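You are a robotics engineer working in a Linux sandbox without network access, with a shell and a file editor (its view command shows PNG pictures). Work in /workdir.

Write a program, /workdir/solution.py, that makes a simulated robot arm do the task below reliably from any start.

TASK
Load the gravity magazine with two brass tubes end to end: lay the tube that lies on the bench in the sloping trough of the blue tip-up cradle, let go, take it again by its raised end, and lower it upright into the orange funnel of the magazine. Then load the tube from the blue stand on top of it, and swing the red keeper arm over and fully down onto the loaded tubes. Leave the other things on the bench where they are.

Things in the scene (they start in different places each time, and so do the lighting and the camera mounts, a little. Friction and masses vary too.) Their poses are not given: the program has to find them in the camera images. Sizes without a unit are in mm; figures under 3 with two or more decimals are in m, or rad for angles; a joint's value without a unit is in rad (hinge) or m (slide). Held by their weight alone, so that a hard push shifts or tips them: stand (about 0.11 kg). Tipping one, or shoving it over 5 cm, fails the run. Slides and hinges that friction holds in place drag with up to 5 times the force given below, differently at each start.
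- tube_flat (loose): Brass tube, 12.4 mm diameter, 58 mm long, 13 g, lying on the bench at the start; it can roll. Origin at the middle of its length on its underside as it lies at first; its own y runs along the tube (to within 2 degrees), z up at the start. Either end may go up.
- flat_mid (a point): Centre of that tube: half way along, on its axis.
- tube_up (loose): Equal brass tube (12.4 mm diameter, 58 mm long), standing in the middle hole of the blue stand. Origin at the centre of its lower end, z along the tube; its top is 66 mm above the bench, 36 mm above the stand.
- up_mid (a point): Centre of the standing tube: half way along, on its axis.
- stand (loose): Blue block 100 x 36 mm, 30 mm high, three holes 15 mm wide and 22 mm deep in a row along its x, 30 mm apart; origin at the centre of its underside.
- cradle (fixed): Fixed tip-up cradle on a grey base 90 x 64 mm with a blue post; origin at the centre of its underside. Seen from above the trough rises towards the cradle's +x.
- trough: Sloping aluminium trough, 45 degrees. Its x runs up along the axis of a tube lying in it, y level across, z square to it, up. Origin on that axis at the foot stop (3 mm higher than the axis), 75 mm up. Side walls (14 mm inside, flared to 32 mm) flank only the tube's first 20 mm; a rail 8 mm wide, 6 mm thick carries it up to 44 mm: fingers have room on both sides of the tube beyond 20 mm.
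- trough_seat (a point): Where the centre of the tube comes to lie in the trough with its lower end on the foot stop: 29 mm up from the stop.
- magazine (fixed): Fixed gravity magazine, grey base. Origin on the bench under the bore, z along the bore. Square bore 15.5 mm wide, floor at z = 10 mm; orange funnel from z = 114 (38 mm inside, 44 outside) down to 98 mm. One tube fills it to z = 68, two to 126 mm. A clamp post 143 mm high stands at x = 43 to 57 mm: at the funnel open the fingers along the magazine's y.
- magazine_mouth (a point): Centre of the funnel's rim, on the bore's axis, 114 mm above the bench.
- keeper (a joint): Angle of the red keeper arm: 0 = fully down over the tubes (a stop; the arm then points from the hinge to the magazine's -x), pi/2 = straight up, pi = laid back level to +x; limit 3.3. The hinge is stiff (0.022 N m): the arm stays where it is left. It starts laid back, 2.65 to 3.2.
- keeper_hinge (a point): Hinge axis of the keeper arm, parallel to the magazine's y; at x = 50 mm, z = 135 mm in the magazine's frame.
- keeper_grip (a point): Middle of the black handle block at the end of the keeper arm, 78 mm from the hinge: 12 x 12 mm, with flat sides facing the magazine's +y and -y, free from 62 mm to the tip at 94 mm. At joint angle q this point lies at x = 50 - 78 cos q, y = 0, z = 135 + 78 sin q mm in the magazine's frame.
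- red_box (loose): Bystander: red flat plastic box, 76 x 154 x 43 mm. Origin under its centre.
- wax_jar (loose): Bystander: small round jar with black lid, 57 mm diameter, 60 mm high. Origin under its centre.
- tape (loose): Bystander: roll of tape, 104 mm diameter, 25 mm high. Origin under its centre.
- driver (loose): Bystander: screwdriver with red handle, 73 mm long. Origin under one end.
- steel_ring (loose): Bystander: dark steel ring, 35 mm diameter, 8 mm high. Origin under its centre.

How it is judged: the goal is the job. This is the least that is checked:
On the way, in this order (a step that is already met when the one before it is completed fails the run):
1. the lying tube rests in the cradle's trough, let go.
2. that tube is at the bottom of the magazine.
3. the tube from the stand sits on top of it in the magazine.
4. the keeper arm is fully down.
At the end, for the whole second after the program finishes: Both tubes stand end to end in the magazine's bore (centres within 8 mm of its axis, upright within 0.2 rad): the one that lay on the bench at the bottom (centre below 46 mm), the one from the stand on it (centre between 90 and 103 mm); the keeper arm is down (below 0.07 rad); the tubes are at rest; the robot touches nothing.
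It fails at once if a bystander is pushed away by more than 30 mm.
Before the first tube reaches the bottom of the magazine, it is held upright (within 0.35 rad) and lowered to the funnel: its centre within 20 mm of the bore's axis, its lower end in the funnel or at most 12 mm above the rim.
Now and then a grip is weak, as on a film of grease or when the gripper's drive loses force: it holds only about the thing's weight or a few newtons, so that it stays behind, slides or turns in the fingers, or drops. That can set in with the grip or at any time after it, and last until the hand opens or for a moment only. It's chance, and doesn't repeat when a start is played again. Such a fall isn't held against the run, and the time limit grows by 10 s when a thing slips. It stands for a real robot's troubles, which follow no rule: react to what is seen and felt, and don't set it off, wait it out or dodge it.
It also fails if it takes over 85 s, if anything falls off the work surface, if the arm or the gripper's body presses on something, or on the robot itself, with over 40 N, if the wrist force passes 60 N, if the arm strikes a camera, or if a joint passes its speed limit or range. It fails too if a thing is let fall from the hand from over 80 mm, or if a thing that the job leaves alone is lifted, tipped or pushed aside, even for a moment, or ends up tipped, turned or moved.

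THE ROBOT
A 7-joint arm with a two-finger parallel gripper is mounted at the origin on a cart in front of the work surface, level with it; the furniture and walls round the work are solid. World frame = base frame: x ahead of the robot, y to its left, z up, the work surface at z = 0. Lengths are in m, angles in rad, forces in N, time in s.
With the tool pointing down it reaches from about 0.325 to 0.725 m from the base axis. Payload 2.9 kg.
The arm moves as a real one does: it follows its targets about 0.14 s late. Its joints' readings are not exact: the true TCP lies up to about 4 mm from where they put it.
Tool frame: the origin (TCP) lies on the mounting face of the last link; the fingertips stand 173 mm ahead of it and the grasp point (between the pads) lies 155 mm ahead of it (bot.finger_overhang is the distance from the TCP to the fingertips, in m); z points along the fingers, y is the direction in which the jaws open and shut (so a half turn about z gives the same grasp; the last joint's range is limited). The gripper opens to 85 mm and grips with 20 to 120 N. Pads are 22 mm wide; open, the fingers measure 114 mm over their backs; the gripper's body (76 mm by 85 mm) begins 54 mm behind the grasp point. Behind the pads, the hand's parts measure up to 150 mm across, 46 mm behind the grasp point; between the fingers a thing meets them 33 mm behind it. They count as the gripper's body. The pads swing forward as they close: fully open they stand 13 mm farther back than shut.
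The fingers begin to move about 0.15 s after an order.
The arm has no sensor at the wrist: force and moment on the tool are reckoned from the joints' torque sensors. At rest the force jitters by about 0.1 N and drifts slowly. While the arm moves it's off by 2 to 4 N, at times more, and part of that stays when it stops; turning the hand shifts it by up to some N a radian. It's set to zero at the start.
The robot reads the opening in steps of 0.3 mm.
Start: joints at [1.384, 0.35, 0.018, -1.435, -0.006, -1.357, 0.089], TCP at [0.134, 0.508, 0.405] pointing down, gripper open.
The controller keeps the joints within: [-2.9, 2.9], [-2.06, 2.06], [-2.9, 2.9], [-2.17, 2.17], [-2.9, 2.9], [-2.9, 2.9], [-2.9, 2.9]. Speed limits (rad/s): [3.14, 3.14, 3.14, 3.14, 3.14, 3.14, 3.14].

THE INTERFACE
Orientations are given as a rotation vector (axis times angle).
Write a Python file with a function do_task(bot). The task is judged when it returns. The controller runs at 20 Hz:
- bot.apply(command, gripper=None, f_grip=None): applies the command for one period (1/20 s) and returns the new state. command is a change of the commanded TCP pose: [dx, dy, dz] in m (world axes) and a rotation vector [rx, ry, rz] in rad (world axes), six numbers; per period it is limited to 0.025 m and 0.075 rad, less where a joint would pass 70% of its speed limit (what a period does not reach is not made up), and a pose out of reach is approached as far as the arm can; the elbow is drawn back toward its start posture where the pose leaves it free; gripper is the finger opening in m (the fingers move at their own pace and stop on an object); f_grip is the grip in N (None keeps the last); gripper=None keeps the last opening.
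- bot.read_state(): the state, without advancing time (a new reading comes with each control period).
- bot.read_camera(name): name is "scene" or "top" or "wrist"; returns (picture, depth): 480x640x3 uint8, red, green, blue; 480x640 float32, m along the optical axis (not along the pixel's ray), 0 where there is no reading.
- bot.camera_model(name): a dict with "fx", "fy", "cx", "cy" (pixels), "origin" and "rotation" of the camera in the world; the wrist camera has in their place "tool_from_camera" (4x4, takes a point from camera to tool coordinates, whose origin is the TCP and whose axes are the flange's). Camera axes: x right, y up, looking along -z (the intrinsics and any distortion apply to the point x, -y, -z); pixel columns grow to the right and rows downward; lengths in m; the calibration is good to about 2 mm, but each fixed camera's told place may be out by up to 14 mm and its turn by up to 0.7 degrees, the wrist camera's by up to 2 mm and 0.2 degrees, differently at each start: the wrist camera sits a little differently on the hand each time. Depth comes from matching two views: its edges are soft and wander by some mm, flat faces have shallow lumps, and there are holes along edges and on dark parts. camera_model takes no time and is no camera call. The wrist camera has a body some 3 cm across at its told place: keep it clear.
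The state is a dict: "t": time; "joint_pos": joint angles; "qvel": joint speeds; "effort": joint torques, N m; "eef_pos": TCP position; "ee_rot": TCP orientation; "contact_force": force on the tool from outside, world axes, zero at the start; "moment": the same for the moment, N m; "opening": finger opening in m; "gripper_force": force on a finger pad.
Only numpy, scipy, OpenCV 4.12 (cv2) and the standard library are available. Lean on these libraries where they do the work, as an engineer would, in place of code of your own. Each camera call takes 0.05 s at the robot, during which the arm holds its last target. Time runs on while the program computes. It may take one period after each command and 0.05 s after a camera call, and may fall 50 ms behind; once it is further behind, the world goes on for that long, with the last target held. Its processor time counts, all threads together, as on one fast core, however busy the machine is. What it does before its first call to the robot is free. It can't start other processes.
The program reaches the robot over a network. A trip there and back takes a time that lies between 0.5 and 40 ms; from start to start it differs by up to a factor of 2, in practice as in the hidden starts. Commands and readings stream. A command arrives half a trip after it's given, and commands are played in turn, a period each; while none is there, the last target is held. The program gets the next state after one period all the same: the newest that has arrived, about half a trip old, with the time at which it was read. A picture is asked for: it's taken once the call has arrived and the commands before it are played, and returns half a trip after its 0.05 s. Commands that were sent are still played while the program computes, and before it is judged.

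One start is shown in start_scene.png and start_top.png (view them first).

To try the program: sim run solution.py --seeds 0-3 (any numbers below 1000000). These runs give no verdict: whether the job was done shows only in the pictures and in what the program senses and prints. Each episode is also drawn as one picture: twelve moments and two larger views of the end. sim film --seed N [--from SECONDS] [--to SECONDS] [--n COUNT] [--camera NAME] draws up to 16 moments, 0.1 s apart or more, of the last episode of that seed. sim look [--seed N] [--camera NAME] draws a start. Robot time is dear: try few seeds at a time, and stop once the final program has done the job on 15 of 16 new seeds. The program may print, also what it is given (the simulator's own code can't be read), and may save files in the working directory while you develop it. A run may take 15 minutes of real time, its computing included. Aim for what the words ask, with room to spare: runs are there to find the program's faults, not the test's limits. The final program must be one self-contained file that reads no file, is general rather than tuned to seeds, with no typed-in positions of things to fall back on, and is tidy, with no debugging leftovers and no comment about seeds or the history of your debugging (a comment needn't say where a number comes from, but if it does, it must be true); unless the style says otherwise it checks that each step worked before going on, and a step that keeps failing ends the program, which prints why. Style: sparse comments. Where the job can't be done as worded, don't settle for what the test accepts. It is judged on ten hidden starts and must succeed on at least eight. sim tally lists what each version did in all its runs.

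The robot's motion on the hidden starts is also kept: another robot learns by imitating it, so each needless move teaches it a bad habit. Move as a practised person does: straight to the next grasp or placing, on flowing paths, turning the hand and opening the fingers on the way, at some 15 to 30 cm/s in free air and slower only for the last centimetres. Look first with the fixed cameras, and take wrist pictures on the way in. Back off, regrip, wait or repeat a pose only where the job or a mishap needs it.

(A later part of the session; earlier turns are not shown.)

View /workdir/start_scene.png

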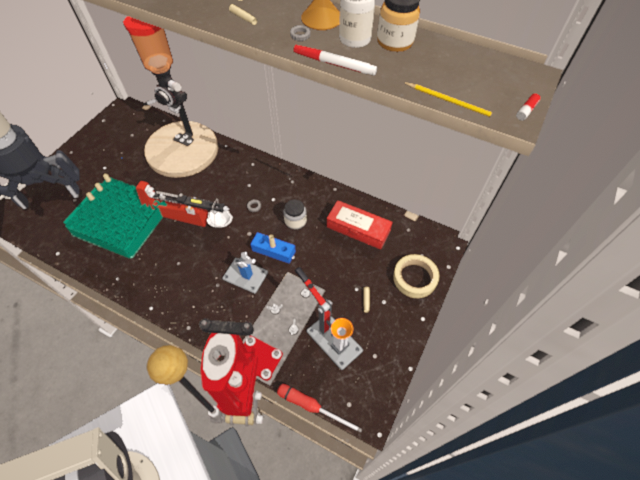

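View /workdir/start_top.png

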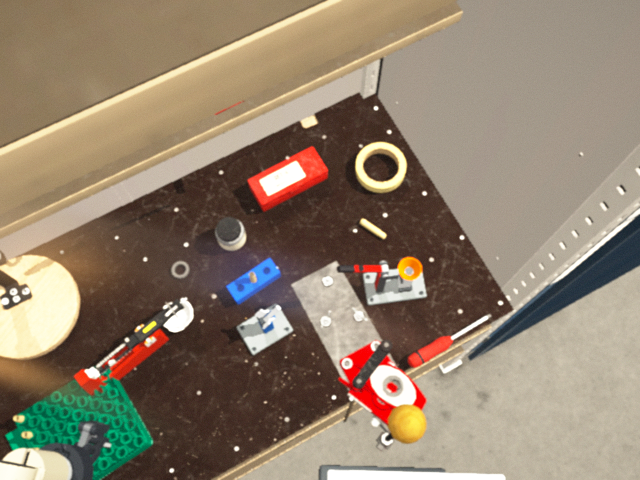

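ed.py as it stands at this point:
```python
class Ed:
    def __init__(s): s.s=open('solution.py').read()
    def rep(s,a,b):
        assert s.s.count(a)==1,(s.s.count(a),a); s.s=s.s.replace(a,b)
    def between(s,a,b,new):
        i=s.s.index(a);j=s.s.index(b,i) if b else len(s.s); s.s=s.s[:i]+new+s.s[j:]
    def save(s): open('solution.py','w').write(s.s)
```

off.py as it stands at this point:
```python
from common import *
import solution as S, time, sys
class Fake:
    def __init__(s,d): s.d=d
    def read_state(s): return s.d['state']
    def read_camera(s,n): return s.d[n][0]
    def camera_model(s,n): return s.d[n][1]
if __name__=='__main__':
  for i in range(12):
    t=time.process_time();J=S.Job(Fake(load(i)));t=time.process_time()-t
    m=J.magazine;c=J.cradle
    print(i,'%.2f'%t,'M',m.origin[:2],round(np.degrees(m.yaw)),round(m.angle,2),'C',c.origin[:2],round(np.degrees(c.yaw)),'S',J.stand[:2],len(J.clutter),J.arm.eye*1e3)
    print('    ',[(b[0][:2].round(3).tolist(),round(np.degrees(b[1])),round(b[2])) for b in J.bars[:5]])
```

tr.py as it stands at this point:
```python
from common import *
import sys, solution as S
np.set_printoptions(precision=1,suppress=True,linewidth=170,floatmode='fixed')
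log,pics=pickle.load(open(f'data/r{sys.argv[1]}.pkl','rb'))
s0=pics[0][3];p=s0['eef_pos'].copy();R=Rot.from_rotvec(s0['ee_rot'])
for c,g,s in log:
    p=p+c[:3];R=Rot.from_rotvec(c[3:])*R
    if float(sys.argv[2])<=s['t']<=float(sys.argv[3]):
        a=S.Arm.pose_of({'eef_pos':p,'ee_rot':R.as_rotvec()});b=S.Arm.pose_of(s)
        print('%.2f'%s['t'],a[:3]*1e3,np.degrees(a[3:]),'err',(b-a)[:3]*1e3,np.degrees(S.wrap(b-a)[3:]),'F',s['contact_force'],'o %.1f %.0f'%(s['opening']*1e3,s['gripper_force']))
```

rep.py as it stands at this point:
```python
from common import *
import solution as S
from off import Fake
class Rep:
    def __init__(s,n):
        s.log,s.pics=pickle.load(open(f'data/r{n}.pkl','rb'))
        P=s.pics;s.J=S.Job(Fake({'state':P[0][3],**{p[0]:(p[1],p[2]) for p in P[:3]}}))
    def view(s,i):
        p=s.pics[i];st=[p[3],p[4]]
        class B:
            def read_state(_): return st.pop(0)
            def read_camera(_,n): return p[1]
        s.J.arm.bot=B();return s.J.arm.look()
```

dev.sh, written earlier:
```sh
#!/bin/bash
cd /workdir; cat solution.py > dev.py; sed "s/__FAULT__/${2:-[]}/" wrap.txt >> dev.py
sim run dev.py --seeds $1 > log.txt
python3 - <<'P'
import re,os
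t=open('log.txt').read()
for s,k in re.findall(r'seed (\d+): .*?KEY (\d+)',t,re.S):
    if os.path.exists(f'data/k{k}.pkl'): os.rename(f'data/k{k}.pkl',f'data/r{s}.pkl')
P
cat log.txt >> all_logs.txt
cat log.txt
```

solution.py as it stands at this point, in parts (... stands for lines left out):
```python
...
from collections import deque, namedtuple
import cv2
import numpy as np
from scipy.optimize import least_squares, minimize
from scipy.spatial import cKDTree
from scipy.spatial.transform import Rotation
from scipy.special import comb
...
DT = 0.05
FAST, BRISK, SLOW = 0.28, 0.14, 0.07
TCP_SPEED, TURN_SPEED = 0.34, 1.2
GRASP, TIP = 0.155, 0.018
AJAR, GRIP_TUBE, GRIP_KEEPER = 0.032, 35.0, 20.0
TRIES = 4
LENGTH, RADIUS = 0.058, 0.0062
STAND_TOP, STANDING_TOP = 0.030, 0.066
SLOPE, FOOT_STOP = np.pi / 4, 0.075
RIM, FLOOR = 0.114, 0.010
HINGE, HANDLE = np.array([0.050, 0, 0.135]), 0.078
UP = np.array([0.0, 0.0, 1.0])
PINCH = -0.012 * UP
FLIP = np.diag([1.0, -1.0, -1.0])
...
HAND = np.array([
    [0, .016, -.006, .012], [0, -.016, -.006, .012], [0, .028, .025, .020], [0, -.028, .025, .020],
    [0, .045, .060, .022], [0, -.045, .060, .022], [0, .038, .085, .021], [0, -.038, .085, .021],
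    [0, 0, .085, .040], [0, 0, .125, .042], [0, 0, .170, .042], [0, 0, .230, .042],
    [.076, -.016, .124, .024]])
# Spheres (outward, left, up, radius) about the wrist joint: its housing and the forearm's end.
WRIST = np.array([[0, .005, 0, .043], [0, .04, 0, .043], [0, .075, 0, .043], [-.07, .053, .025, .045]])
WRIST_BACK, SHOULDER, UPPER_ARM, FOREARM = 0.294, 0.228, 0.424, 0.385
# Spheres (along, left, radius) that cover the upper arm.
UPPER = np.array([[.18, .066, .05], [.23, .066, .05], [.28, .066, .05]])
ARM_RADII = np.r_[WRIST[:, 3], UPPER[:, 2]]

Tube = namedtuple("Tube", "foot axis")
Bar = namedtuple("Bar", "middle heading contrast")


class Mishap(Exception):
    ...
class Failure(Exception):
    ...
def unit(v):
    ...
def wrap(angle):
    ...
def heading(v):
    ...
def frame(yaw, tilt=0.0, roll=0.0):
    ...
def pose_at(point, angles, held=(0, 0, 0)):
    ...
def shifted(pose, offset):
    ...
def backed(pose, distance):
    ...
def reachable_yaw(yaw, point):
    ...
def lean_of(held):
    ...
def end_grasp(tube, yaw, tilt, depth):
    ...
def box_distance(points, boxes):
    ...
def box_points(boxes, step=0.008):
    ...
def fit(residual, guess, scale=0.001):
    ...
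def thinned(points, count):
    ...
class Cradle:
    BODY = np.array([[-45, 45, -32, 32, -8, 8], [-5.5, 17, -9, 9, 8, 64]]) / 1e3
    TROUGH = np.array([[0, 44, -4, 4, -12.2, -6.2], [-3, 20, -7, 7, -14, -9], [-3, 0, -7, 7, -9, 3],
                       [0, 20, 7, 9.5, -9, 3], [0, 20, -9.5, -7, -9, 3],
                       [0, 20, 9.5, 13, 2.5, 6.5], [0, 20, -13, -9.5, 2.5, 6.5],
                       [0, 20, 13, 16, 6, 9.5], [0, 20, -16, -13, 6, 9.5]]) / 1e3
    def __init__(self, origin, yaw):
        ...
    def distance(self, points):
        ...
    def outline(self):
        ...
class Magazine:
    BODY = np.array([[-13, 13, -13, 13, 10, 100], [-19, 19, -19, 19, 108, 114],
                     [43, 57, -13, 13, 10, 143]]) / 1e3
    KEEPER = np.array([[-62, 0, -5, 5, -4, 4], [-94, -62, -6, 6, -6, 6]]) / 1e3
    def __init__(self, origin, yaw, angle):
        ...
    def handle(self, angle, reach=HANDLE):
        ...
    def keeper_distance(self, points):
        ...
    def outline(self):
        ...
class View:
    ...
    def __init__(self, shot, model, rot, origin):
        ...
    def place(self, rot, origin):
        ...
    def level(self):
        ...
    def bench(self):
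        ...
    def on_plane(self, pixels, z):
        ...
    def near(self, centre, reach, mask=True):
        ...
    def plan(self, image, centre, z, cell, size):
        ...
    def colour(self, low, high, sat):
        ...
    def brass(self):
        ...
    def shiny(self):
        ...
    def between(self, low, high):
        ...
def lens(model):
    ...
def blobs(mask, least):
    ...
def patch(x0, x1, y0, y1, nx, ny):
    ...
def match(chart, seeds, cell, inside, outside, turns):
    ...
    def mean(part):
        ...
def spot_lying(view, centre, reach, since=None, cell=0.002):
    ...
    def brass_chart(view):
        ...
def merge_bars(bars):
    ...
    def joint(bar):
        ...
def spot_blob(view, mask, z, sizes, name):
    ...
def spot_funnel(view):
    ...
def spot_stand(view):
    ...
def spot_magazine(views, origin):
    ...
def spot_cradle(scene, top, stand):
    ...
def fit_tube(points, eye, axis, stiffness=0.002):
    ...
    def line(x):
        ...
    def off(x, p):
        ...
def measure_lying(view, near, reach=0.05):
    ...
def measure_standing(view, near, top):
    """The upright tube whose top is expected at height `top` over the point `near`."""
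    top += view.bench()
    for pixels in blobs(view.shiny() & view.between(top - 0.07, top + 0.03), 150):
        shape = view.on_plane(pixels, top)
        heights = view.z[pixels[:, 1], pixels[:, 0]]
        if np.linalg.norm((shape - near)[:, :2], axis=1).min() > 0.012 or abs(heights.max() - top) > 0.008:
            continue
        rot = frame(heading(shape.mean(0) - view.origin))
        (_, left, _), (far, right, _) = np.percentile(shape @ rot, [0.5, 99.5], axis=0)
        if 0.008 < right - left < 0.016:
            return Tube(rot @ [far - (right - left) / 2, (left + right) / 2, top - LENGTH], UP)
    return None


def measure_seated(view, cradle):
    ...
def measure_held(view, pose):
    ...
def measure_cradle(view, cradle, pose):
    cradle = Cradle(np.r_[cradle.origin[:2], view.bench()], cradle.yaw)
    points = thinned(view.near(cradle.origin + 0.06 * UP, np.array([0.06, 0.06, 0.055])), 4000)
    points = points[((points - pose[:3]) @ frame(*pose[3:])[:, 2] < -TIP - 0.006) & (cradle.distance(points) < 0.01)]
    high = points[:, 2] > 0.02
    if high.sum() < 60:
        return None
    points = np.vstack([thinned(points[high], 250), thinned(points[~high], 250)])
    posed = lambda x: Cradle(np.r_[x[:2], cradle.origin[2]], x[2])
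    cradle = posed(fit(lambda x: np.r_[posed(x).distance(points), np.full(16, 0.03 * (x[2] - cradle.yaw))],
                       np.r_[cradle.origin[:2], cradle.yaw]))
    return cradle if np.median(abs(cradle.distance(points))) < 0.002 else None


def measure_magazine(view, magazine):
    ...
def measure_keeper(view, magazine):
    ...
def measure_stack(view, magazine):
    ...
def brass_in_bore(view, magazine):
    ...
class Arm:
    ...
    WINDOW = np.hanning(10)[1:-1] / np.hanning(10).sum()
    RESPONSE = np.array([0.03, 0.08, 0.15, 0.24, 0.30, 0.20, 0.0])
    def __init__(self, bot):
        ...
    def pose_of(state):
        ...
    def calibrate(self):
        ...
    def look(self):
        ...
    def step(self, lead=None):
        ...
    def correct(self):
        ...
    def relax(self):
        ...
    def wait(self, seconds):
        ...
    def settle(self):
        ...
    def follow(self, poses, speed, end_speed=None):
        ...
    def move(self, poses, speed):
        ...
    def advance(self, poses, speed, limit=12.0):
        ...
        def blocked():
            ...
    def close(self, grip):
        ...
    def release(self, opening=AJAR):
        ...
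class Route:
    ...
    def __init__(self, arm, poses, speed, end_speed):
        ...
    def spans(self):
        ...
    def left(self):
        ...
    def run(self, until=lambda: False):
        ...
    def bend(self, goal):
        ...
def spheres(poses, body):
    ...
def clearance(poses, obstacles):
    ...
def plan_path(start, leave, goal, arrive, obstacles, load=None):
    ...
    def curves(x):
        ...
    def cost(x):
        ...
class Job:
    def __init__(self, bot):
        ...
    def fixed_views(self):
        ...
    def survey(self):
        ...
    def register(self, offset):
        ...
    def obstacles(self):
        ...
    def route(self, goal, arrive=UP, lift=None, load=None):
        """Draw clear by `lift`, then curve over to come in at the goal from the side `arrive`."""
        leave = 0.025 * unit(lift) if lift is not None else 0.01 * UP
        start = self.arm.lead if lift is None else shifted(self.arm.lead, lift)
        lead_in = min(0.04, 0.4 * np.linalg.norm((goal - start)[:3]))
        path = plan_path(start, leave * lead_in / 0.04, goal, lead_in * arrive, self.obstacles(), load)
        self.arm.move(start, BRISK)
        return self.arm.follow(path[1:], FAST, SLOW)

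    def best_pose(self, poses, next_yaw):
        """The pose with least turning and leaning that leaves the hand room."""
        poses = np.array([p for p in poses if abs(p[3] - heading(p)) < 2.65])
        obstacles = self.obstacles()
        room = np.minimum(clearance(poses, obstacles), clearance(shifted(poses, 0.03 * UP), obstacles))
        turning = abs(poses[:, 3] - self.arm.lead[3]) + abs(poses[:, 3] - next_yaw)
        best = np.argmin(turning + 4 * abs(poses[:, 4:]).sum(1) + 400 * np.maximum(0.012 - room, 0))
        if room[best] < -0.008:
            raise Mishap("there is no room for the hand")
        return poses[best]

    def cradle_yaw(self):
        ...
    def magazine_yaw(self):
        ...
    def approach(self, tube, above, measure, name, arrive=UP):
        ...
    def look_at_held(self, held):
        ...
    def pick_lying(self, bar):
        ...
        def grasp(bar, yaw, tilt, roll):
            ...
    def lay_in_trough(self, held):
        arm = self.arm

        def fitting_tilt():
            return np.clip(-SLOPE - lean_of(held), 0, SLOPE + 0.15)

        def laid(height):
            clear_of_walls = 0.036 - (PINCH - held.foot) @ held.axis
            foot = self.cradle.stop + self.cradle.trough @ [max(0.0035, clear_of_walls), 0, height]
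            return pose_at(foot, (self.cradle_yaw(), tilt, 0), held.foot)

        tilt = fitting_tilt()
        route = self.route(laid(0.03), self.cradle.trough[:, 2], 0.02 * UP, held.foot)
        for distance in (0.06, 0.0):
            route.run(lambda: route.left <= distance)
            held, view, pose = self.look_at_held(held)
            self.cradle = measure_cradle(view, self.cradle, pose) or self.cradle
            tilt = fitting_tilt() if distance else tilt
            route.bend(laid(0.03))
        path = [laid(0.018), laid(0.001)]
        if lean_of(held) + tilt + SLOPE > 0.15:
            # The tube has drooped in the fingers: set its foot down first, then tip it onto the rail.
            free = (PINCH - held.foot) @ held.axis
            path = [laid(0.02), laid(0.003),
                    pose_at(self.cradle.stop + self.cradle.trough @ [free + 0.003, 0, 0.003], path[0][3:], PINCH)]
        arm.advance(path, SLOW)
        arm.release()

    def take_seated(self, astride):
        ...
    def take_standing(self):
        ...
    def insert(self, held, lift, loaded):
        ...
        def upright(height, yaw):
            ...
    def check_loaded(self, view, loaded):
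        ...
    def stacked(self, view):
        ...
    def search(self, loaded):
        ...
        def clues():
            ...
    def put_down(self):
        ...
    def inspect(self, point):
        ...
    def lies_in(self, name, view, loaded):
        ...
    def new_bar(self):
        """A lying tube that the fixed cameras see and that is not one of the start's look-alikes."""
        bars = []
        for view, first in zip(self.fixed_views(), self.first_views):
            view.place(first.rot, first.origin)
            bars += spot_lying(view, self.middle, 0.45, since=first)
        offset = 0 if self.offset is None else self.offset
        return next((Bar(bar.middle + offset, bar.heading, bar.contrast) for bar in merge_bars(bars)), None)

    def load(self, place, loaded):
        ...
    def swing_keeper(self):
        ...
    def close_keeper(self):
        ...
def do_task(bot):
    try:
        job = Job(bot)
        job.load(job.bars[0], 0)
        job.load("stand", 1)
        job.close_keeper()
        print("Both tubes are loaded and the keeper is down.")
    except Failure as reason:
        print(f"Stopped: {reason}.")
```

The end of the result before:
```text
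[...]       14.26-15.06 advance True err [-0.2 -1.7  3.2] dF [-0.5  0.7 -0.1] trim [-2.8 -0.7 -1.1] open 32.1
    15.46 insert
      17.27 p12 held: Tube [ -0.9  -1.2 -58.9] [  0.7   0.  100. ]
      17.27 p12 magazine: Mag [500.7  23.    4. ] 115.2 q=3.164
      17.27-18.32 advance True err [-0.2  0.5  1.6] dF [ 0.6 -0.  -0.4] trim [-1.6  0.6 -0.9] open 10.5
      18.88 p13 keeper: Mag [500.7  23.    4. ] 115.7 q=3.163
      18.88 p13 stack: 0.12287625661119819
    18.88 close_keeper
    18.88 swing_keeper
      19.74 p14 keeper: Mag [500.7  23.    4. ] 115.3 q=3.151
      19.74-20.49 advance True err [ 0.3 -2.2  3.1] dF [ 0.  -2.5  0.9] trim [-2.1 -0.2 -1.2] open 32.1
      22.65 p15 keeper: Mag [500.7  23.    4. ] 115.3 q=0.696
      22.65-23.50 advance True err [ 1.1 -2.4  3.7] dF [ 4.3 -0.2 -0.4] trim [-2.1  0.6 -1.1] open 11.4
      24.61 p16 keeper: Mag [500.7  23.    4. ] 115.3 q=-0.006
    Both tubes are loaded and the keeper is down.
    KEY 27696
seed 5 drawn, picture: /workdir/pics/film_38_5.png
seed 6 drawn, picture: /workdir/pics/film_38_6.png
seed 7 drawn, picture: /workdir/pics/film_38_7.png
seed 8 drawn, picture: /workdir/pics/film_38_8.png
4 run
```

```bash
cd /workdir; python3 - <<'E'
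w=open('wrap.txt').read()
w=w.replace('''            if cls is Job: print(f"{t:5.2f} {n}")''','''            if cls is Job: print(f"{t:5.2f} {n}",*[_fmt(x) for x in a if isinstance(x,Bar)])
            if n=='pick_lying' and 'search' in calls: dump()''')
w=w.replace("    rec.plan=None\n    _ap",'''    def dump():
        k='%05d'%(abs(bot.camera_model('top')['origin'][0])*1e7%1e5)
        _pk.dump((rec.log,rec.pics),open(f'/workdir/data/k{k}.pkl','wb')); print('KEY',k)
    rec.plan=None
    _ap''')
w=w[:w.rindex("    k='%05d'")]+"    dump()\n"
open('wrap.txt','w').write(w)
E
sim film --seed 7 --from 18.3 --to 22.2 --n 12
```

```bash
cd /workdir; sleep 20; sim film --seed 7 --from 18.3 --to 20.6 --n 12 --camera wrist; ls -t pics | head -3
```

```text
picture: /workdir/pics/part_3_7.png
```

```text
picture: /workdir/pics/part_4_7.png
part_4_7.png
part_3_7.png
film_38_8.png
```

View /workdir/pics/part_3_7.png

View /workdir/pics/part_4_7.png

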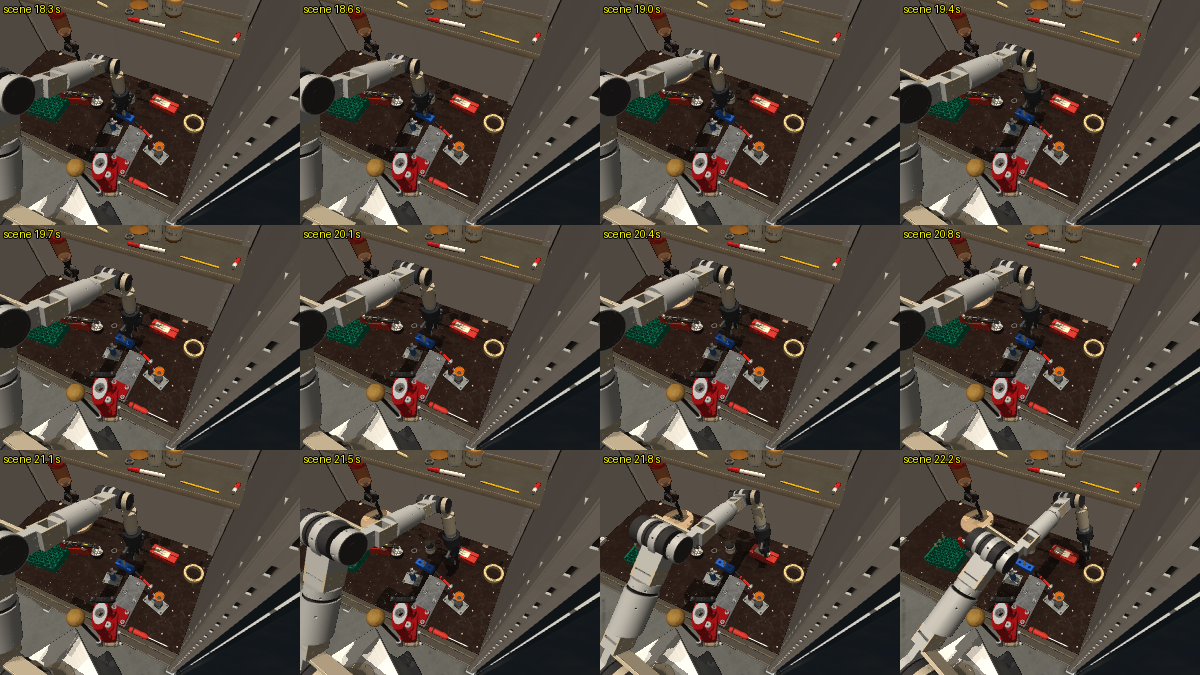

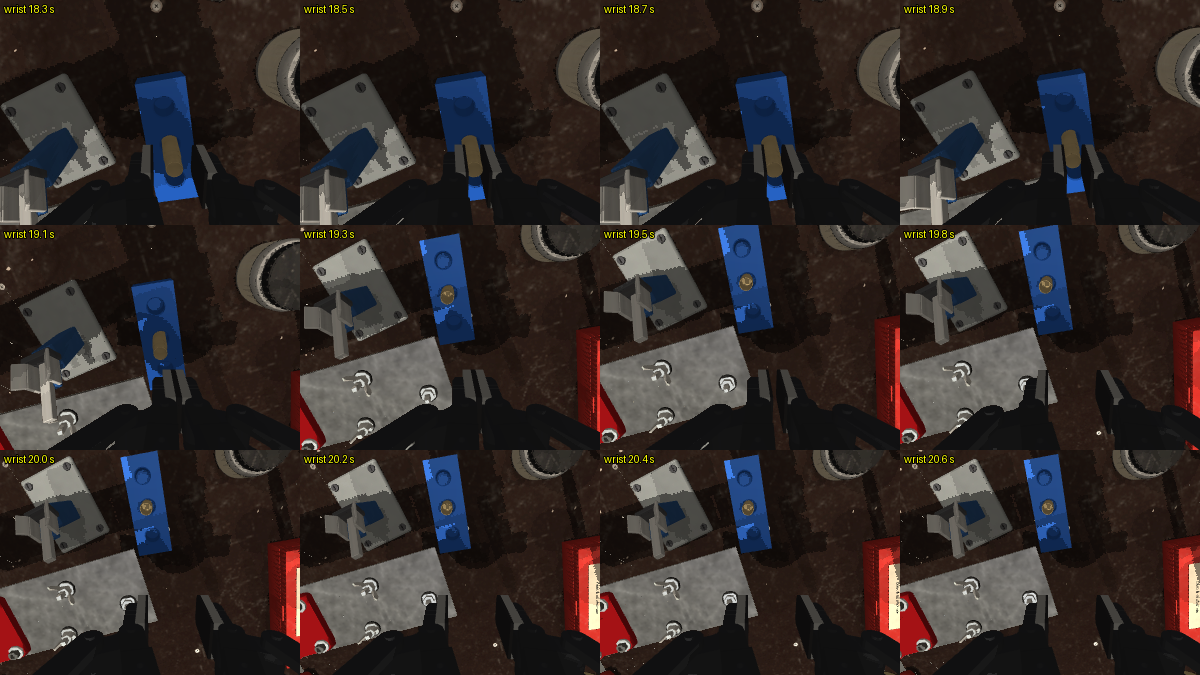

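```bash
cd /workdir; python3 - <<'E'
from ed import Ed
e=Ed()
e.rep("abs(heights.max() - top) > 0.008","not -0.025 < heights.max() - top < 0.008")
e.rep("(_, left, _), (far, right, _) = np","(close, left, _), (far, right, _) = np")
e.rep("if 0.008 < right - left < 0.016:","if 0.008 < right - left < 0.016 and far - close < 0.045:")
e.rep("[[.18, .066, .05], [.23, .066, .05], [.28, .066, .05]]","[[.18, .066, .06], [.23, .066, .06], [.28, .066, .06]]")
e.rep("    if high.sum() < 60:\n","    if (high & ((points - cradle.origin) @ cradle.rot[:, 0] < 0.005)).sum() < 30:\n")
e.rep("path = [laid(0.018), laid(0.001)]","path = [laid(0.018), laid(0.002)]")
e.rep('''        path = plan_path(start, leave * lead_in / 0.04, goal, lead_in * arrive, self.obstacles(), load)
''','''        obstacles = self.obstacles()
        path = plan_path(start, leave * lead_in / 0.04, goal, lead_in * arrive, obstacles, load)
        room = clearance(path, obstacles)
        if room.min() < min(room[0], 0) - 0.006:
            raise Mishap("there is no clear way")
''')
e.rep("if room[best] < -0.008","if room[best] < -0.006")
e.rep('''        offset = 0 if self.offset is None else self.offset
        return next((Bar(bar.middle + offset, bar.heading, bar.contrast) for bar in merge_bars(bars)), None)''',
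'''        offset = 0 if self.offset is None else self.offset
        taken = cKDTree(self.clutter[self.clutter[:, 2] < 0.06, :2])
        bars = (bar._replace(middle=bar.middle + offset) for bar in merge_bars(bars))
        return next((bar for bar in bars if bar.contrast > 40 and taken.query(bar.middle[:2])[0] > 0.012), None)''')
e.rep("that is not one of the start's look-alikes","where they saw nothing at the start")
e.rep("A lying tube that the fixed cameras see and where","A lying tube that the fixed cameras see where")
e.rep("    except Failure as reason:","    except (Failure, Mishap) as reason:")
e.save()
E
python3 - <<'E'
from off import *
for n in (2,7):
  J=S.Job(Fake(load(n)));o=J.obstacles()
  for x in (.6,.63,.66,.69,.71):
    P=np.array([[x,.066,z,1,0,0] for z in (.02,.05)]);print(n,x,(o.query(S.spheres(P,S.HAND))[0][:,-3:].min(1)-.06))
E
./dev.sh 7 | grep -v -e 'close None' -e 'release None'; python3 tr.py 7 12.0 13.2 | cut -c1-150;  ./dev.sh 9-10 "[('lay_in_trough',1,0.8,0.025,5)]" | grep -v -e 'close None' -e 'release None' -e advance
```

```text
2 0.6 [0.0268 0.0351]
2 0.63 [0.0136 0.0215]
2 0.66 [-0.0002  0.007 ]
2 0.69 [-0.0143 -0.0082]
2 0.71 [-0.0235 -0.0184]
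7 0.6 [0.0235 0.0304]
7 0.63 [0.0109 0.0185]
7 0.66 [-0.0024  0.0046]
7 0.69 [-0.0171 -0.0106]
7 0.71 [-0.0271 -0.0214]
seed 7: ran (29.05 s, 0.23 s of it while the program computed)
  peaks (forces smoothed over 0.04 s; joint_speed as a share of its limit): {'wrist_N': 18.65, 'joint_speed': 0.47}
  printed:
     0.25 pick_lying [617.3 106.3   6.2] 165.0 c141
       2.91 p3 lying: [625.7 104.    9.7] 164.6 c87
       3.17 p4 lying: [625.8 103.4   9.8] 165.0 c99
       3.17- 3.92 advance True err [-0.2 -0.6  2.8] dF [-0.7 -0.9  0.3] trim [-1.6  0.8 -1. ] open 32.1
     4.32 lay_in_trough
       6.47 p5 held: Tube [ 40.6   0.2 -12.1] [-100.     0.     0.8]
       6.47 p5 cradle: Cr [411.9 270.6   3.5] -53.9
       6.93 p6 held: Tube [ 40.4   0.  -12.1] [-100.    0.    1.]
       6.93 p6 cradle: Cr [411.1 270.8   3.3] -53.6
       6.93- 7.63 advance True err [-0.6  2.2  4.3] dF [0.  0.7 1.1] trim [-2.2  0.7 -1.1] open 10.8
     7.88 take_seated
       8.89 p7 seated: Tube [411.5 271.3  78.2] [ 41.9 -56.9  70.7]
    10.24 insert
      12.00 p8 held: Tube [ -4.1  -0.6 -54.3] [ 3.8  0.  99.9]
      12.00 p8 magazine: Mag [513.7  19.3   3. ] 100.3 q=3.051
      12.00-12.90 advance False err [-0.6  1.1 -5.2] dF [ 7.4  2.9 -1. ] trim [-2.6 -0.1  0.3] open 10.8
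      14.07 p9 held: Tube [ -3.6  -0.9 -54.5] [  1.7   0.  100. ]
      14.07 p9 magazine: Mag [514.4  18.4   2.1] 100.3 q=3.051
      14.07-15.02 advance True err [0.4 0.3 4.5] dF [ 1.7 -0.8  0.8] trim [-2.2 -0.3  0.7] open 10.8
      15.57 p10 keeper: Mag [514.4  18.4   2.1] 103.3 q=2.817
      15.57 p10 stack: None
    15.57 take_standing
      17.04 p11 standing: Tube [500.1 294.9  10.2] [  0.   0. 100.]
      17.25 p12 standing: Tube [500.5 293.9  11. ] [  0.   0. 100.]
      17.25-18.05 advance True err [ 0.3 -0.9  2.6] dF [-1.4  1.1  0.7] trim [-2.2  0.8 -0.7] open 32.1
    18.45 insert
      20.41 p13 held: Tube [ -0.5  -0.8 -58.9] [ -0.1   0.  100. ]
      20.41 p13 magazine: Mag [514.3  19.    3. ] 103.3 q=2.817
      20.41-21.41 advance True err [-0.3  1.3  2.7] dF [-0.7 -0.5  0.7] trim [-1.6 -0.  -0.8] open 10.5
      21.97 p14 keeper: Mag [514.3  19.    3. ] 103.4 q=2.840
      21.97 p14 stack: 0.1241841346025467
    21.97 close_keeper
    21.97 swing_keeper
      22.82 p15 keeper: Mag [514.3  19.    3. ] 102.8 q=2.835
      22.82-23.62 advance True err [-0.1 -1.9  1.5] dF [-0.  -0.8 -1.3] trim [-2.2  0.2 -1.5] open 32.1
      25.64 p16 keeper: Mag [514.3  19.    3. ] 102.8 q=0.669
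      25.64-26.64 advance True err [ 0.4 -1.9  1.5] dF [ 3.8 -0.7 -2.4] trim [-2.1  0.8 -1.3] open 11.4
      27.75 p17 keeper: Mag [514.3  19.    3. ] 102.8 q=0.006
    Both tubes are loaded and the keeper is down.
    KEY 26204
seed 7 drawn, picture: /workdir/pics/film_39_7.png
1 run
12.05 [511.5  19.2 189.1] [100.5  -0.2   0.1] err [ 2.8 14.1 13.2] [ 1.3 -1.9 -1.0] F [-0.9  2.1  0.4] o 10.8 36
12.10 [511.5  19.2 186.0] [100.4  -0.1   0.1] err [ 3.1 12.0 13.1] [ 1.1 -1.3 -1.0] F [0.0 1.2 0.8] o 10.8 36
12.15 [511.3  19.1 183.1] [100.4  -0.3   0.2] err [ 3.4  8.3 12.7] [ 0.8 -0.7 -0.9] F [-0.1  0.7  0.7] o 10.8 36
12.20 [511.0  19.2 179.9] [100.3  -0.5   0.2] err [ 3.4  5.6 12.2] [ 0.6 -0.2 -0.9] F [0.1 0.5 0.5] o 10.8 36
12.25 [510.8  19.4 176.5] [100.3  -0.9   0.3] err [ 3.2  3.8 11.9] [ 0.4  0.2 -0.8] F [0.8 0.7 1.0] o 10.8 36
12.30 [510.6  19.6 173.1] [100.2  -1.3   0.3] err [ 3.1  2.4 11.7] [ 0.4  0.6 -0.7] F [0.4 0.6 1.0] o 10.8 36
12.35 [510.5  19.8 169.6] [100.2  -1.6   0.4] err [ 3.1  1.3 11.7] [ 0.5  1.0 -0.7] F [-0.4  0.4  1.2] o 10.8 36
12.40 [510.3  19.8 166.1] [100.1  -1.8   0.4] err [ 2.9  1.2 11.5] [ 0.5  1.0 -0.6] F [-1.2  0.5  1.2] o 10.8 36
12.45 [510.2  19.7 162.6] [100.1  -2.0   0.4] err [ 2.6  1.2 11.3] [ 0.5  0.8 -0.6] F [-1.3  0.5  1.6] o 10.8 36
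12.50 [510.2  19.7 159.1] [100.1  -2.1   0.5] err [ 2.4  1.0 11.1] [ 0.4  0.6 -0.5] F [-1.5  0.8  1.6] o 10.8 36
12.55 [510.2  19.6 155.6] [100.0  -2.1   0.5] err [ 2.2  0.5 10.9] [ 0.3  0.4 -0.5] F [-1.0  1.3  1.1] o 10.8 36
12.60 [510.2  19.8 152.1] [100.0  -2.2   0.5] err [ 2.0 -0.2 10.7] [ 0.2  0.3 -0.4] F [-0.9  1.5  1.1] o 10.8 36
12.65 [510.3  20.0 148.6] [100.0  -2.2   0.5] err [ 2.1 -1.0 10.6] [ 0.1  0.2 -0.4] F [0.3 2.9 3.4] o 10.8 36
12.70 [510.3  20.3 145.5] [100.1  -2.2   0.5] err [ 3.0 -1.4 11.2] [ 0.1  0.2 -0.6] F [ 0.2  2.8 16.0] o 10.8 38
12.75 [510.8  18.2 156.7] [99.9 -2.1  0.4] err [ 2.7  0.8 -3.1] [ 0.3  0.1 -0.5] F [2.3 2.6 2.6] o 10.8 36
12.80 [510.7  18.5 156.9] [99.9 -2.1  0.4] err [ 2.4  1.1 -6.0] [ 0.9 -0.0 -0.5] F [ 4.0  2.9 -1.3] o 10.8 36
12.85 [510.7  18.6 156.8] [99.9 -2.1  0.4] err [ 2.6  0.9 -4.8] [ 0.9  0.0 -0.5] F [4.1 2.3 3.0] o 10.8 36
12.90 [510.6  18.7 156.8] [99.9 -2.1  0.4] err [ 2.0  1.3 -5.4] [ 0.8 -0.0 -0.4] F [ 6.9  3.2 -0.8] o 10.8 35
12.95 [510.7  18.7 157.1] [99.8 -2.1  0.4] err [ 2.0  1.2 -5.0] [ 0.8 -0.0 -0.4] F [6.0 3.7 0.6] o 10.8 35
13.00 [510.7  18.7 158.0] [99.8 -2.1  0.4] err [ 1.9  1.2 -5.7] [ 0.8 -0.1 -0.3] F [ 6.5  3.6 -0.4] o 10.8 35
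13.05 [510.8  18.7 159.9] [99.7 -2.1  0.4] err [ 1.9  1.2 -7.4] [ 0.8 -0.1 -0.3] F [ 6.3  3.8 -0.3] o 10.8 35
13.10 [510.9  18.6 163.8] [99.7 -2.0  0.3] err [  1.8   1.2 -11.0] [ 0.8 -0.1 -0.2] F [ 6.4  3.7 -1.1] o 10.8 35
13.15 [510.9  18.6 169.6] [99.6 -2.0  0.3] err [  1.7   1.1 -15.5] [ 0.8 -0.1 -0.2] F [ 6.5  3.7 -1.6] o 10.8 35
13.20 [510.8  18.7 177.6] [99.6 -2.0  0.3] err [  1.7   0.9 -20.8] [ 0.8 -0.1 -0.1] F [ 6.6  3.0 -2.0] o 10.8 35
seed 9: stopped at 9.18 s: the force at the wrist passed 60 N (9.18 s, 0.15 s of it while the program computed)
  peaks (forces smoothed over 0.04 s; joint_speed as a share of its limit): {'wrist_N': 60.28, 'joint_speed': 0.37}
  printed:
     0.25 pick_lying [579.9 105.2   6.2] 105.0 c152
       2.91 p3 lying: [585.7 103.7   9.2] 109.3 c88
       3.16 p4 lying: [585.7 103.    9.1] 109.6 c96
     4.31 lay_in_trough
      ** injected fault
       5.62 p5 held: None
       5.62 MISHAP the tube is not in the fingers
    Tube 1: the tube is not in the fingers.
     5.62 search
       6.87 p6 lying: [516.4 226.1   9. ] 120.3 c110
     6.87 pick_lying [516.4 226.1   9. ] 120.3 c110
    KEY 67409
       7.88 p7 lying: [516.1 224.5   9.2] 119.9 c105
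       8.13 p8 lying: [516.4 223.8   9. ] 119.9 c106
seed 10: ran (31.21 s, 0.23 s of it while the program computed)
  peaks (forces smoothed over 0.04 s; joint_speed as a share of its limit): {'wrist_N': 17.7, 'joint_speed': 0.45}
  printed:
     0.23 pick_lying [583.8  96.4   6.2] 157.5 c181
       2.93 p3 lying: [583.4 100.8   9.4] 152.0 c111
       3.13 p4 lying: [583.3 101.1   9.4] 152.6 c107
     4.28 lay_in_trough
      ** injected fault
       5.63 MISHAP it slipped from the fingers
    Tube 1: it slipped from the fingers.
     5.63 search
       6.89 p5 lying: [526.1 234.2   9.4] 130.4 c95
     6.89 pick_lying [526.1 234.2   9.4] 130.4 c95
    KEY 72931
       7.95 p6 lying: [526.9 232.6   9.2] 131.3 c91
       8.21 p7 lying: [526.7 232.3   9.2] 131.1 c125
     9.36 lay_in_trough
      10.36 p8 held: Tube [ 38.7   0.1 -14.9] [-100.     0.    -0.3]
      10.36 p8 cradle: Cr [373.2 300.8   3.2] -62.1
      10.77 p9 held: Tube [ 38.5  -0.6 -14.9] [-100.     0.    -0.1]
      10.77 p9 cradle: Cr [372.8 301.    2.9] -62.3
    11.77 take_seated
      12.82 p10 seated: Tube [372.4 300.8  76.6] [ 32.9 -62.6  70.7]
    14.12 insert
      16.07 p11 held: Tube [ -1.7   0.3 -55.1] [  0.1   0.  100. ]
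      16.07 p11 magazine: Mag [527.8 -10.5   3.2] 97.8 q=3.142
      17.57 p12 keeper: Mag [527.8 -10.5   3.2] 100.6 q=2.935
      17.57 p12 stack: None
    17.57 take_standing
      19.13 p13 standing: Tube [514.9 309.7  11.1] [  0.   0. 100.]
      19.33 p14 standing: Tube [514.9 310.1  11.1] [  0.   0. 100.]
    20.53 insert
      22.59 p15 held: Tube [ -0.1   0.1 -59.1] [  0.   0. 100.]
      22.59 p15 magazine: Mag [528.1 -11.5   3.3] 100.6 q=2.935
      24.14 p16 keeper: Mag [528.1 -11.5   3.3] 100.7 q=2.940
      24.14 p16 stack: 0.12357810186222196
    24.14 close_keeper
    24.14 swing_keeper
      25.00 p17 keeper: Mag [528.1 -11.5   3.3] 100.7 q=2.934
      27.80 p18 keeper: Mag [528.1 -11.5   3.3] 100.7 q=0.690
      29.86 p19 keeper: Mag [528.1 -11.5   3.3] 100.7 q=-0.007
    Both tubes are loaded and the keeper is down.
    KEY 72931
seed 9 drawn, picture: /workdir/pics/film_41_9.png
seed 10 drawn, picture: /workdir/pics/film_41_10.png
2 run
```

```bash
cd /workdir; sim film --seed 9 --from 8.4 --to 9.15 --n 6 --camera wrist; python3 - <<'E'
from rep import *
def rim(v,m):
    top=v.bench()+.1137
    mask=v.colour(6,30,125)&v.between(.08,.2)|v.colour(8,20,140)
    px=next(p for p in S.blobs(mask,400) if np.linalg.norm(v.on_plane(p,top).mean(0)[:2]-m.origin[:2])<.025)
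    hull=cv2.convexHull(px.astype(np.int32))[:,0];P=v.on_plane(hull,top)[:,:2]
    x=S.least_squares(lambda x:(np.linalg.norm(P-x[:2],axis=1)-.0213)/.0004,m.origin[:2],loss='cauchy',x_scale=.001).x
    return x,np.median(np.linalg.norm(P-x,axis=1))
for n in (0,1,2,3,4,5,6,7,8,10):
  r=Rep(n);J=r.J;print('seed',n)
  for i in range(3,len(r.pics)):
    if r.pics[i][0]!='wrist': continue
    v,p=r.view(i);m=S.measure_magazine(v,J.magazine)
    if m and abs(p[2]-.19)<.04 and np.linalg.norm(p[:2]-m.origin[:2])<.03:
        J.magazine=m;x,rr=rim(v,m);h=S.measure_held(v,p) if r.pics[i][3]['opening']<.013 else None;ys=''
        if h:
            R=S.frame(*p[3:]);ys=[]
            for s in (.008,.03):
                c=h.foot+s*h.axis;c[1]=0;yy=np.linspace(-.009,.009,73);W=(c+np.outer(yy,[0,1,0]))@R.T+p[:3];q=(W-v.origin)@v.rot@v.lens.T;q=(q[:,:2]/q[:,2:]).round().astype(int)
                k=v.shiny()[q[:,1],q[:,0]];ys.append(((yy[k].min()+yy[k].max())*500,np.ptp(yy[k])*1e3))
            ys=np.round(ys,1).tolist()
        print('  ',i,'cone',(m.origin*1e3).round(1),'rim',(x*1e3).round(1),round(rr*1e3,1),h and (h.foot*1e3).round(1),h and round(np.degrees(S.lean_of(h)),1),ys)
E
```

View /workdir/pics/part_5_9.png

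```text
picture: /workdir/pics/part_5_9.png
seed 0
   8 cone [514.   -8.7   3.2] rim [514.4  -9.2] 21.4 [ -2.4   1.8 -55.2] 0.2 [[1.6, 12.8], [-1.4, 9.3]]
   12 cone [514.   -9.2   3.3] rim [514.4  -9.3] 21.5 [  2.1  -0.7 -59. ] -0.2 [[-0.5, 12.0], [-1.5, 10.5]]
   15 cone [514.1  -9.7   3.2] rim [514.2  -9.1] 21.2 None None 
seed 1
   8 cone [508.4  21.2   3. ] rim [508.6  21.4] 21.2 [ -1.9   0.1 -55.4] 0.1 [[-0.4, 11.8], [-1.4, 9.8]]
   12 cone [509.2  21.1   3.1] rim [510.3  23.4] 20.7 [  0.8  -0.8 -55.8] -0.7 [[-0.7, 12.0], [-1.1, 10.3]]
   15 cone [508.2  21.1   3.1] rim [509.7  23.6] 21.2 None None 
   17 cone [508.9  21.4   3. ] rim [509.   21.6] 21.3 None None 
seed 2
   8 cone [497.   -6.7   3.1] rim [500.  -8.] 21.2 [ -0.3  -0.8 -56.5] -0.1 [[-1.4, 15.2], [-0.2, 12.5]]
   11 cone [497.6  -7.7   3.1] rim [497.5  -8.7] 20.7 [ -0.1   0.3 -60. ] -0.0 [[-0.5, 12.5], [-1.1, 10.8]]
   14 cone [497.2  -8.1   2.9] rim [497.7  -7.8] 21.3 None None 
seed 3
   8 cone [489.3 -11.    2.6] rim [490.1 -10.9] 21.4 [ -2.5   0.1 -55.6] 0.7 [[0.3, 12.0], [-1.6, 9.8]]
   10 cone [489.8 -11.1   3.4] rim [490.  -10.6] 21.5 None None 
seed 4
   8 cone [528.7   1.2   1.4] rim [528.9   1.4] 21.5 [ -2.5   0.3 -55.1] 0.7 [[0.0, 12.0], [-1.6, 9.8]]
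   11 cone [528.1   1.8   2.4] rim [528.6   1.6] 21.5 [ -0.3  -0.1 -58.4] 0.7 [[-0.9, 12.2], [-1.5, 10.5]]
   14 cone [527.7   1.4   1.4] rim [528.2   1.3] 21.4 None None 
seed 5
   8 cone [499.1  15.1   3.1] rim [500.5  15.3] 21.2 [ -1.7   0.  -55.3] 0.3 [[1.4, 15.2], [-1.5, 9.0]]
   12 cone [500.2  14.6   3.2] rim [500.7  15.4] 21.2 [ -0.5  -1.1 -59.1] 0.6 [[-2.0, 14.0], [-1.6, 9.8]]
   15 cone [499.6  14.5   2.9] rim [500.5  14.9] 21.3 None None 
seed 6
   8 cone [524.6  16.8   3.9] rim [525.  16.] 21.5 [ -3.    0.2 -54.6] 0.3 [[0.0, 18.0], [-1.6, 9.3]]
   12 cone [524.7  16.4   4. ] rim [525.1  16.2] 21.6 [  1.   -1.4 -59.1] -0.4 [[1.0, 16.0], [-1.7, 10.5]]
   15 cone [524.2  15.8   3.9] rim [524.6  16. ] 21.3 None None 
seed 7
   8 cone [513.7  19.3   3. ] rim [514.5  19.2] 21.3 [ -4.1  -0.6 -54.3] 2.2 [[0.5, 11.5], [-1.4, 8.8]]
   9 cone [514.4  18.4   2.1] rim [514.4  19.1] 21.5 [ -3.6  -0.9 -54.5] 1.0 [[-1.1, 14.8], [-1.4, 8.8]]
   13 cone [514.3  19.    3. ] rim [514.6  19.3] 21.4 [ -0.5  -0.8 -58.9] -0.1 [[1.0, 15.5], [-1.5, 10.0]]
   16 cone [513.7  18.    1.9] rim [514.2  18.2] 21.3 None None 
seed 8
   8 cone [499.2  24.1   4.1] rim [500.9  23.9] 21.4 [ -1.6  -0.3 -54.8] 0.1 [[-0.2, 12.0], [-1.5, 10.0]]
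   12 cone [500.7  23.    4. ] rim [500.9  23.6] 21.4 [ -0.9  -1.2 -58.9] 0.4 [[1.1, 15.8], [-1.5, 9.5]]
   15 cone [499.9  22.7   3.8] rim [500.9  23.3] 21.3 None None 
seed 10
   11 cone [527.8 -10.5   3.2] rim [529.3 -11.7] 21.1 [ -1.7   0.3 -55.1] 0.0 [[-1.2, 15.5], [-1.1, 9.8]]
   15 cone [528.1 -11.5   3.3] rim [529.2 -11.1] 21.0 [ -0.1   0.1 -59.1] 0.0 [[-0.7, 12.5], [-1.5, 10.5]]
   18 cone [528.1 -11.9   3.1] rim [528.8 -11.8] 21.2 None None
```

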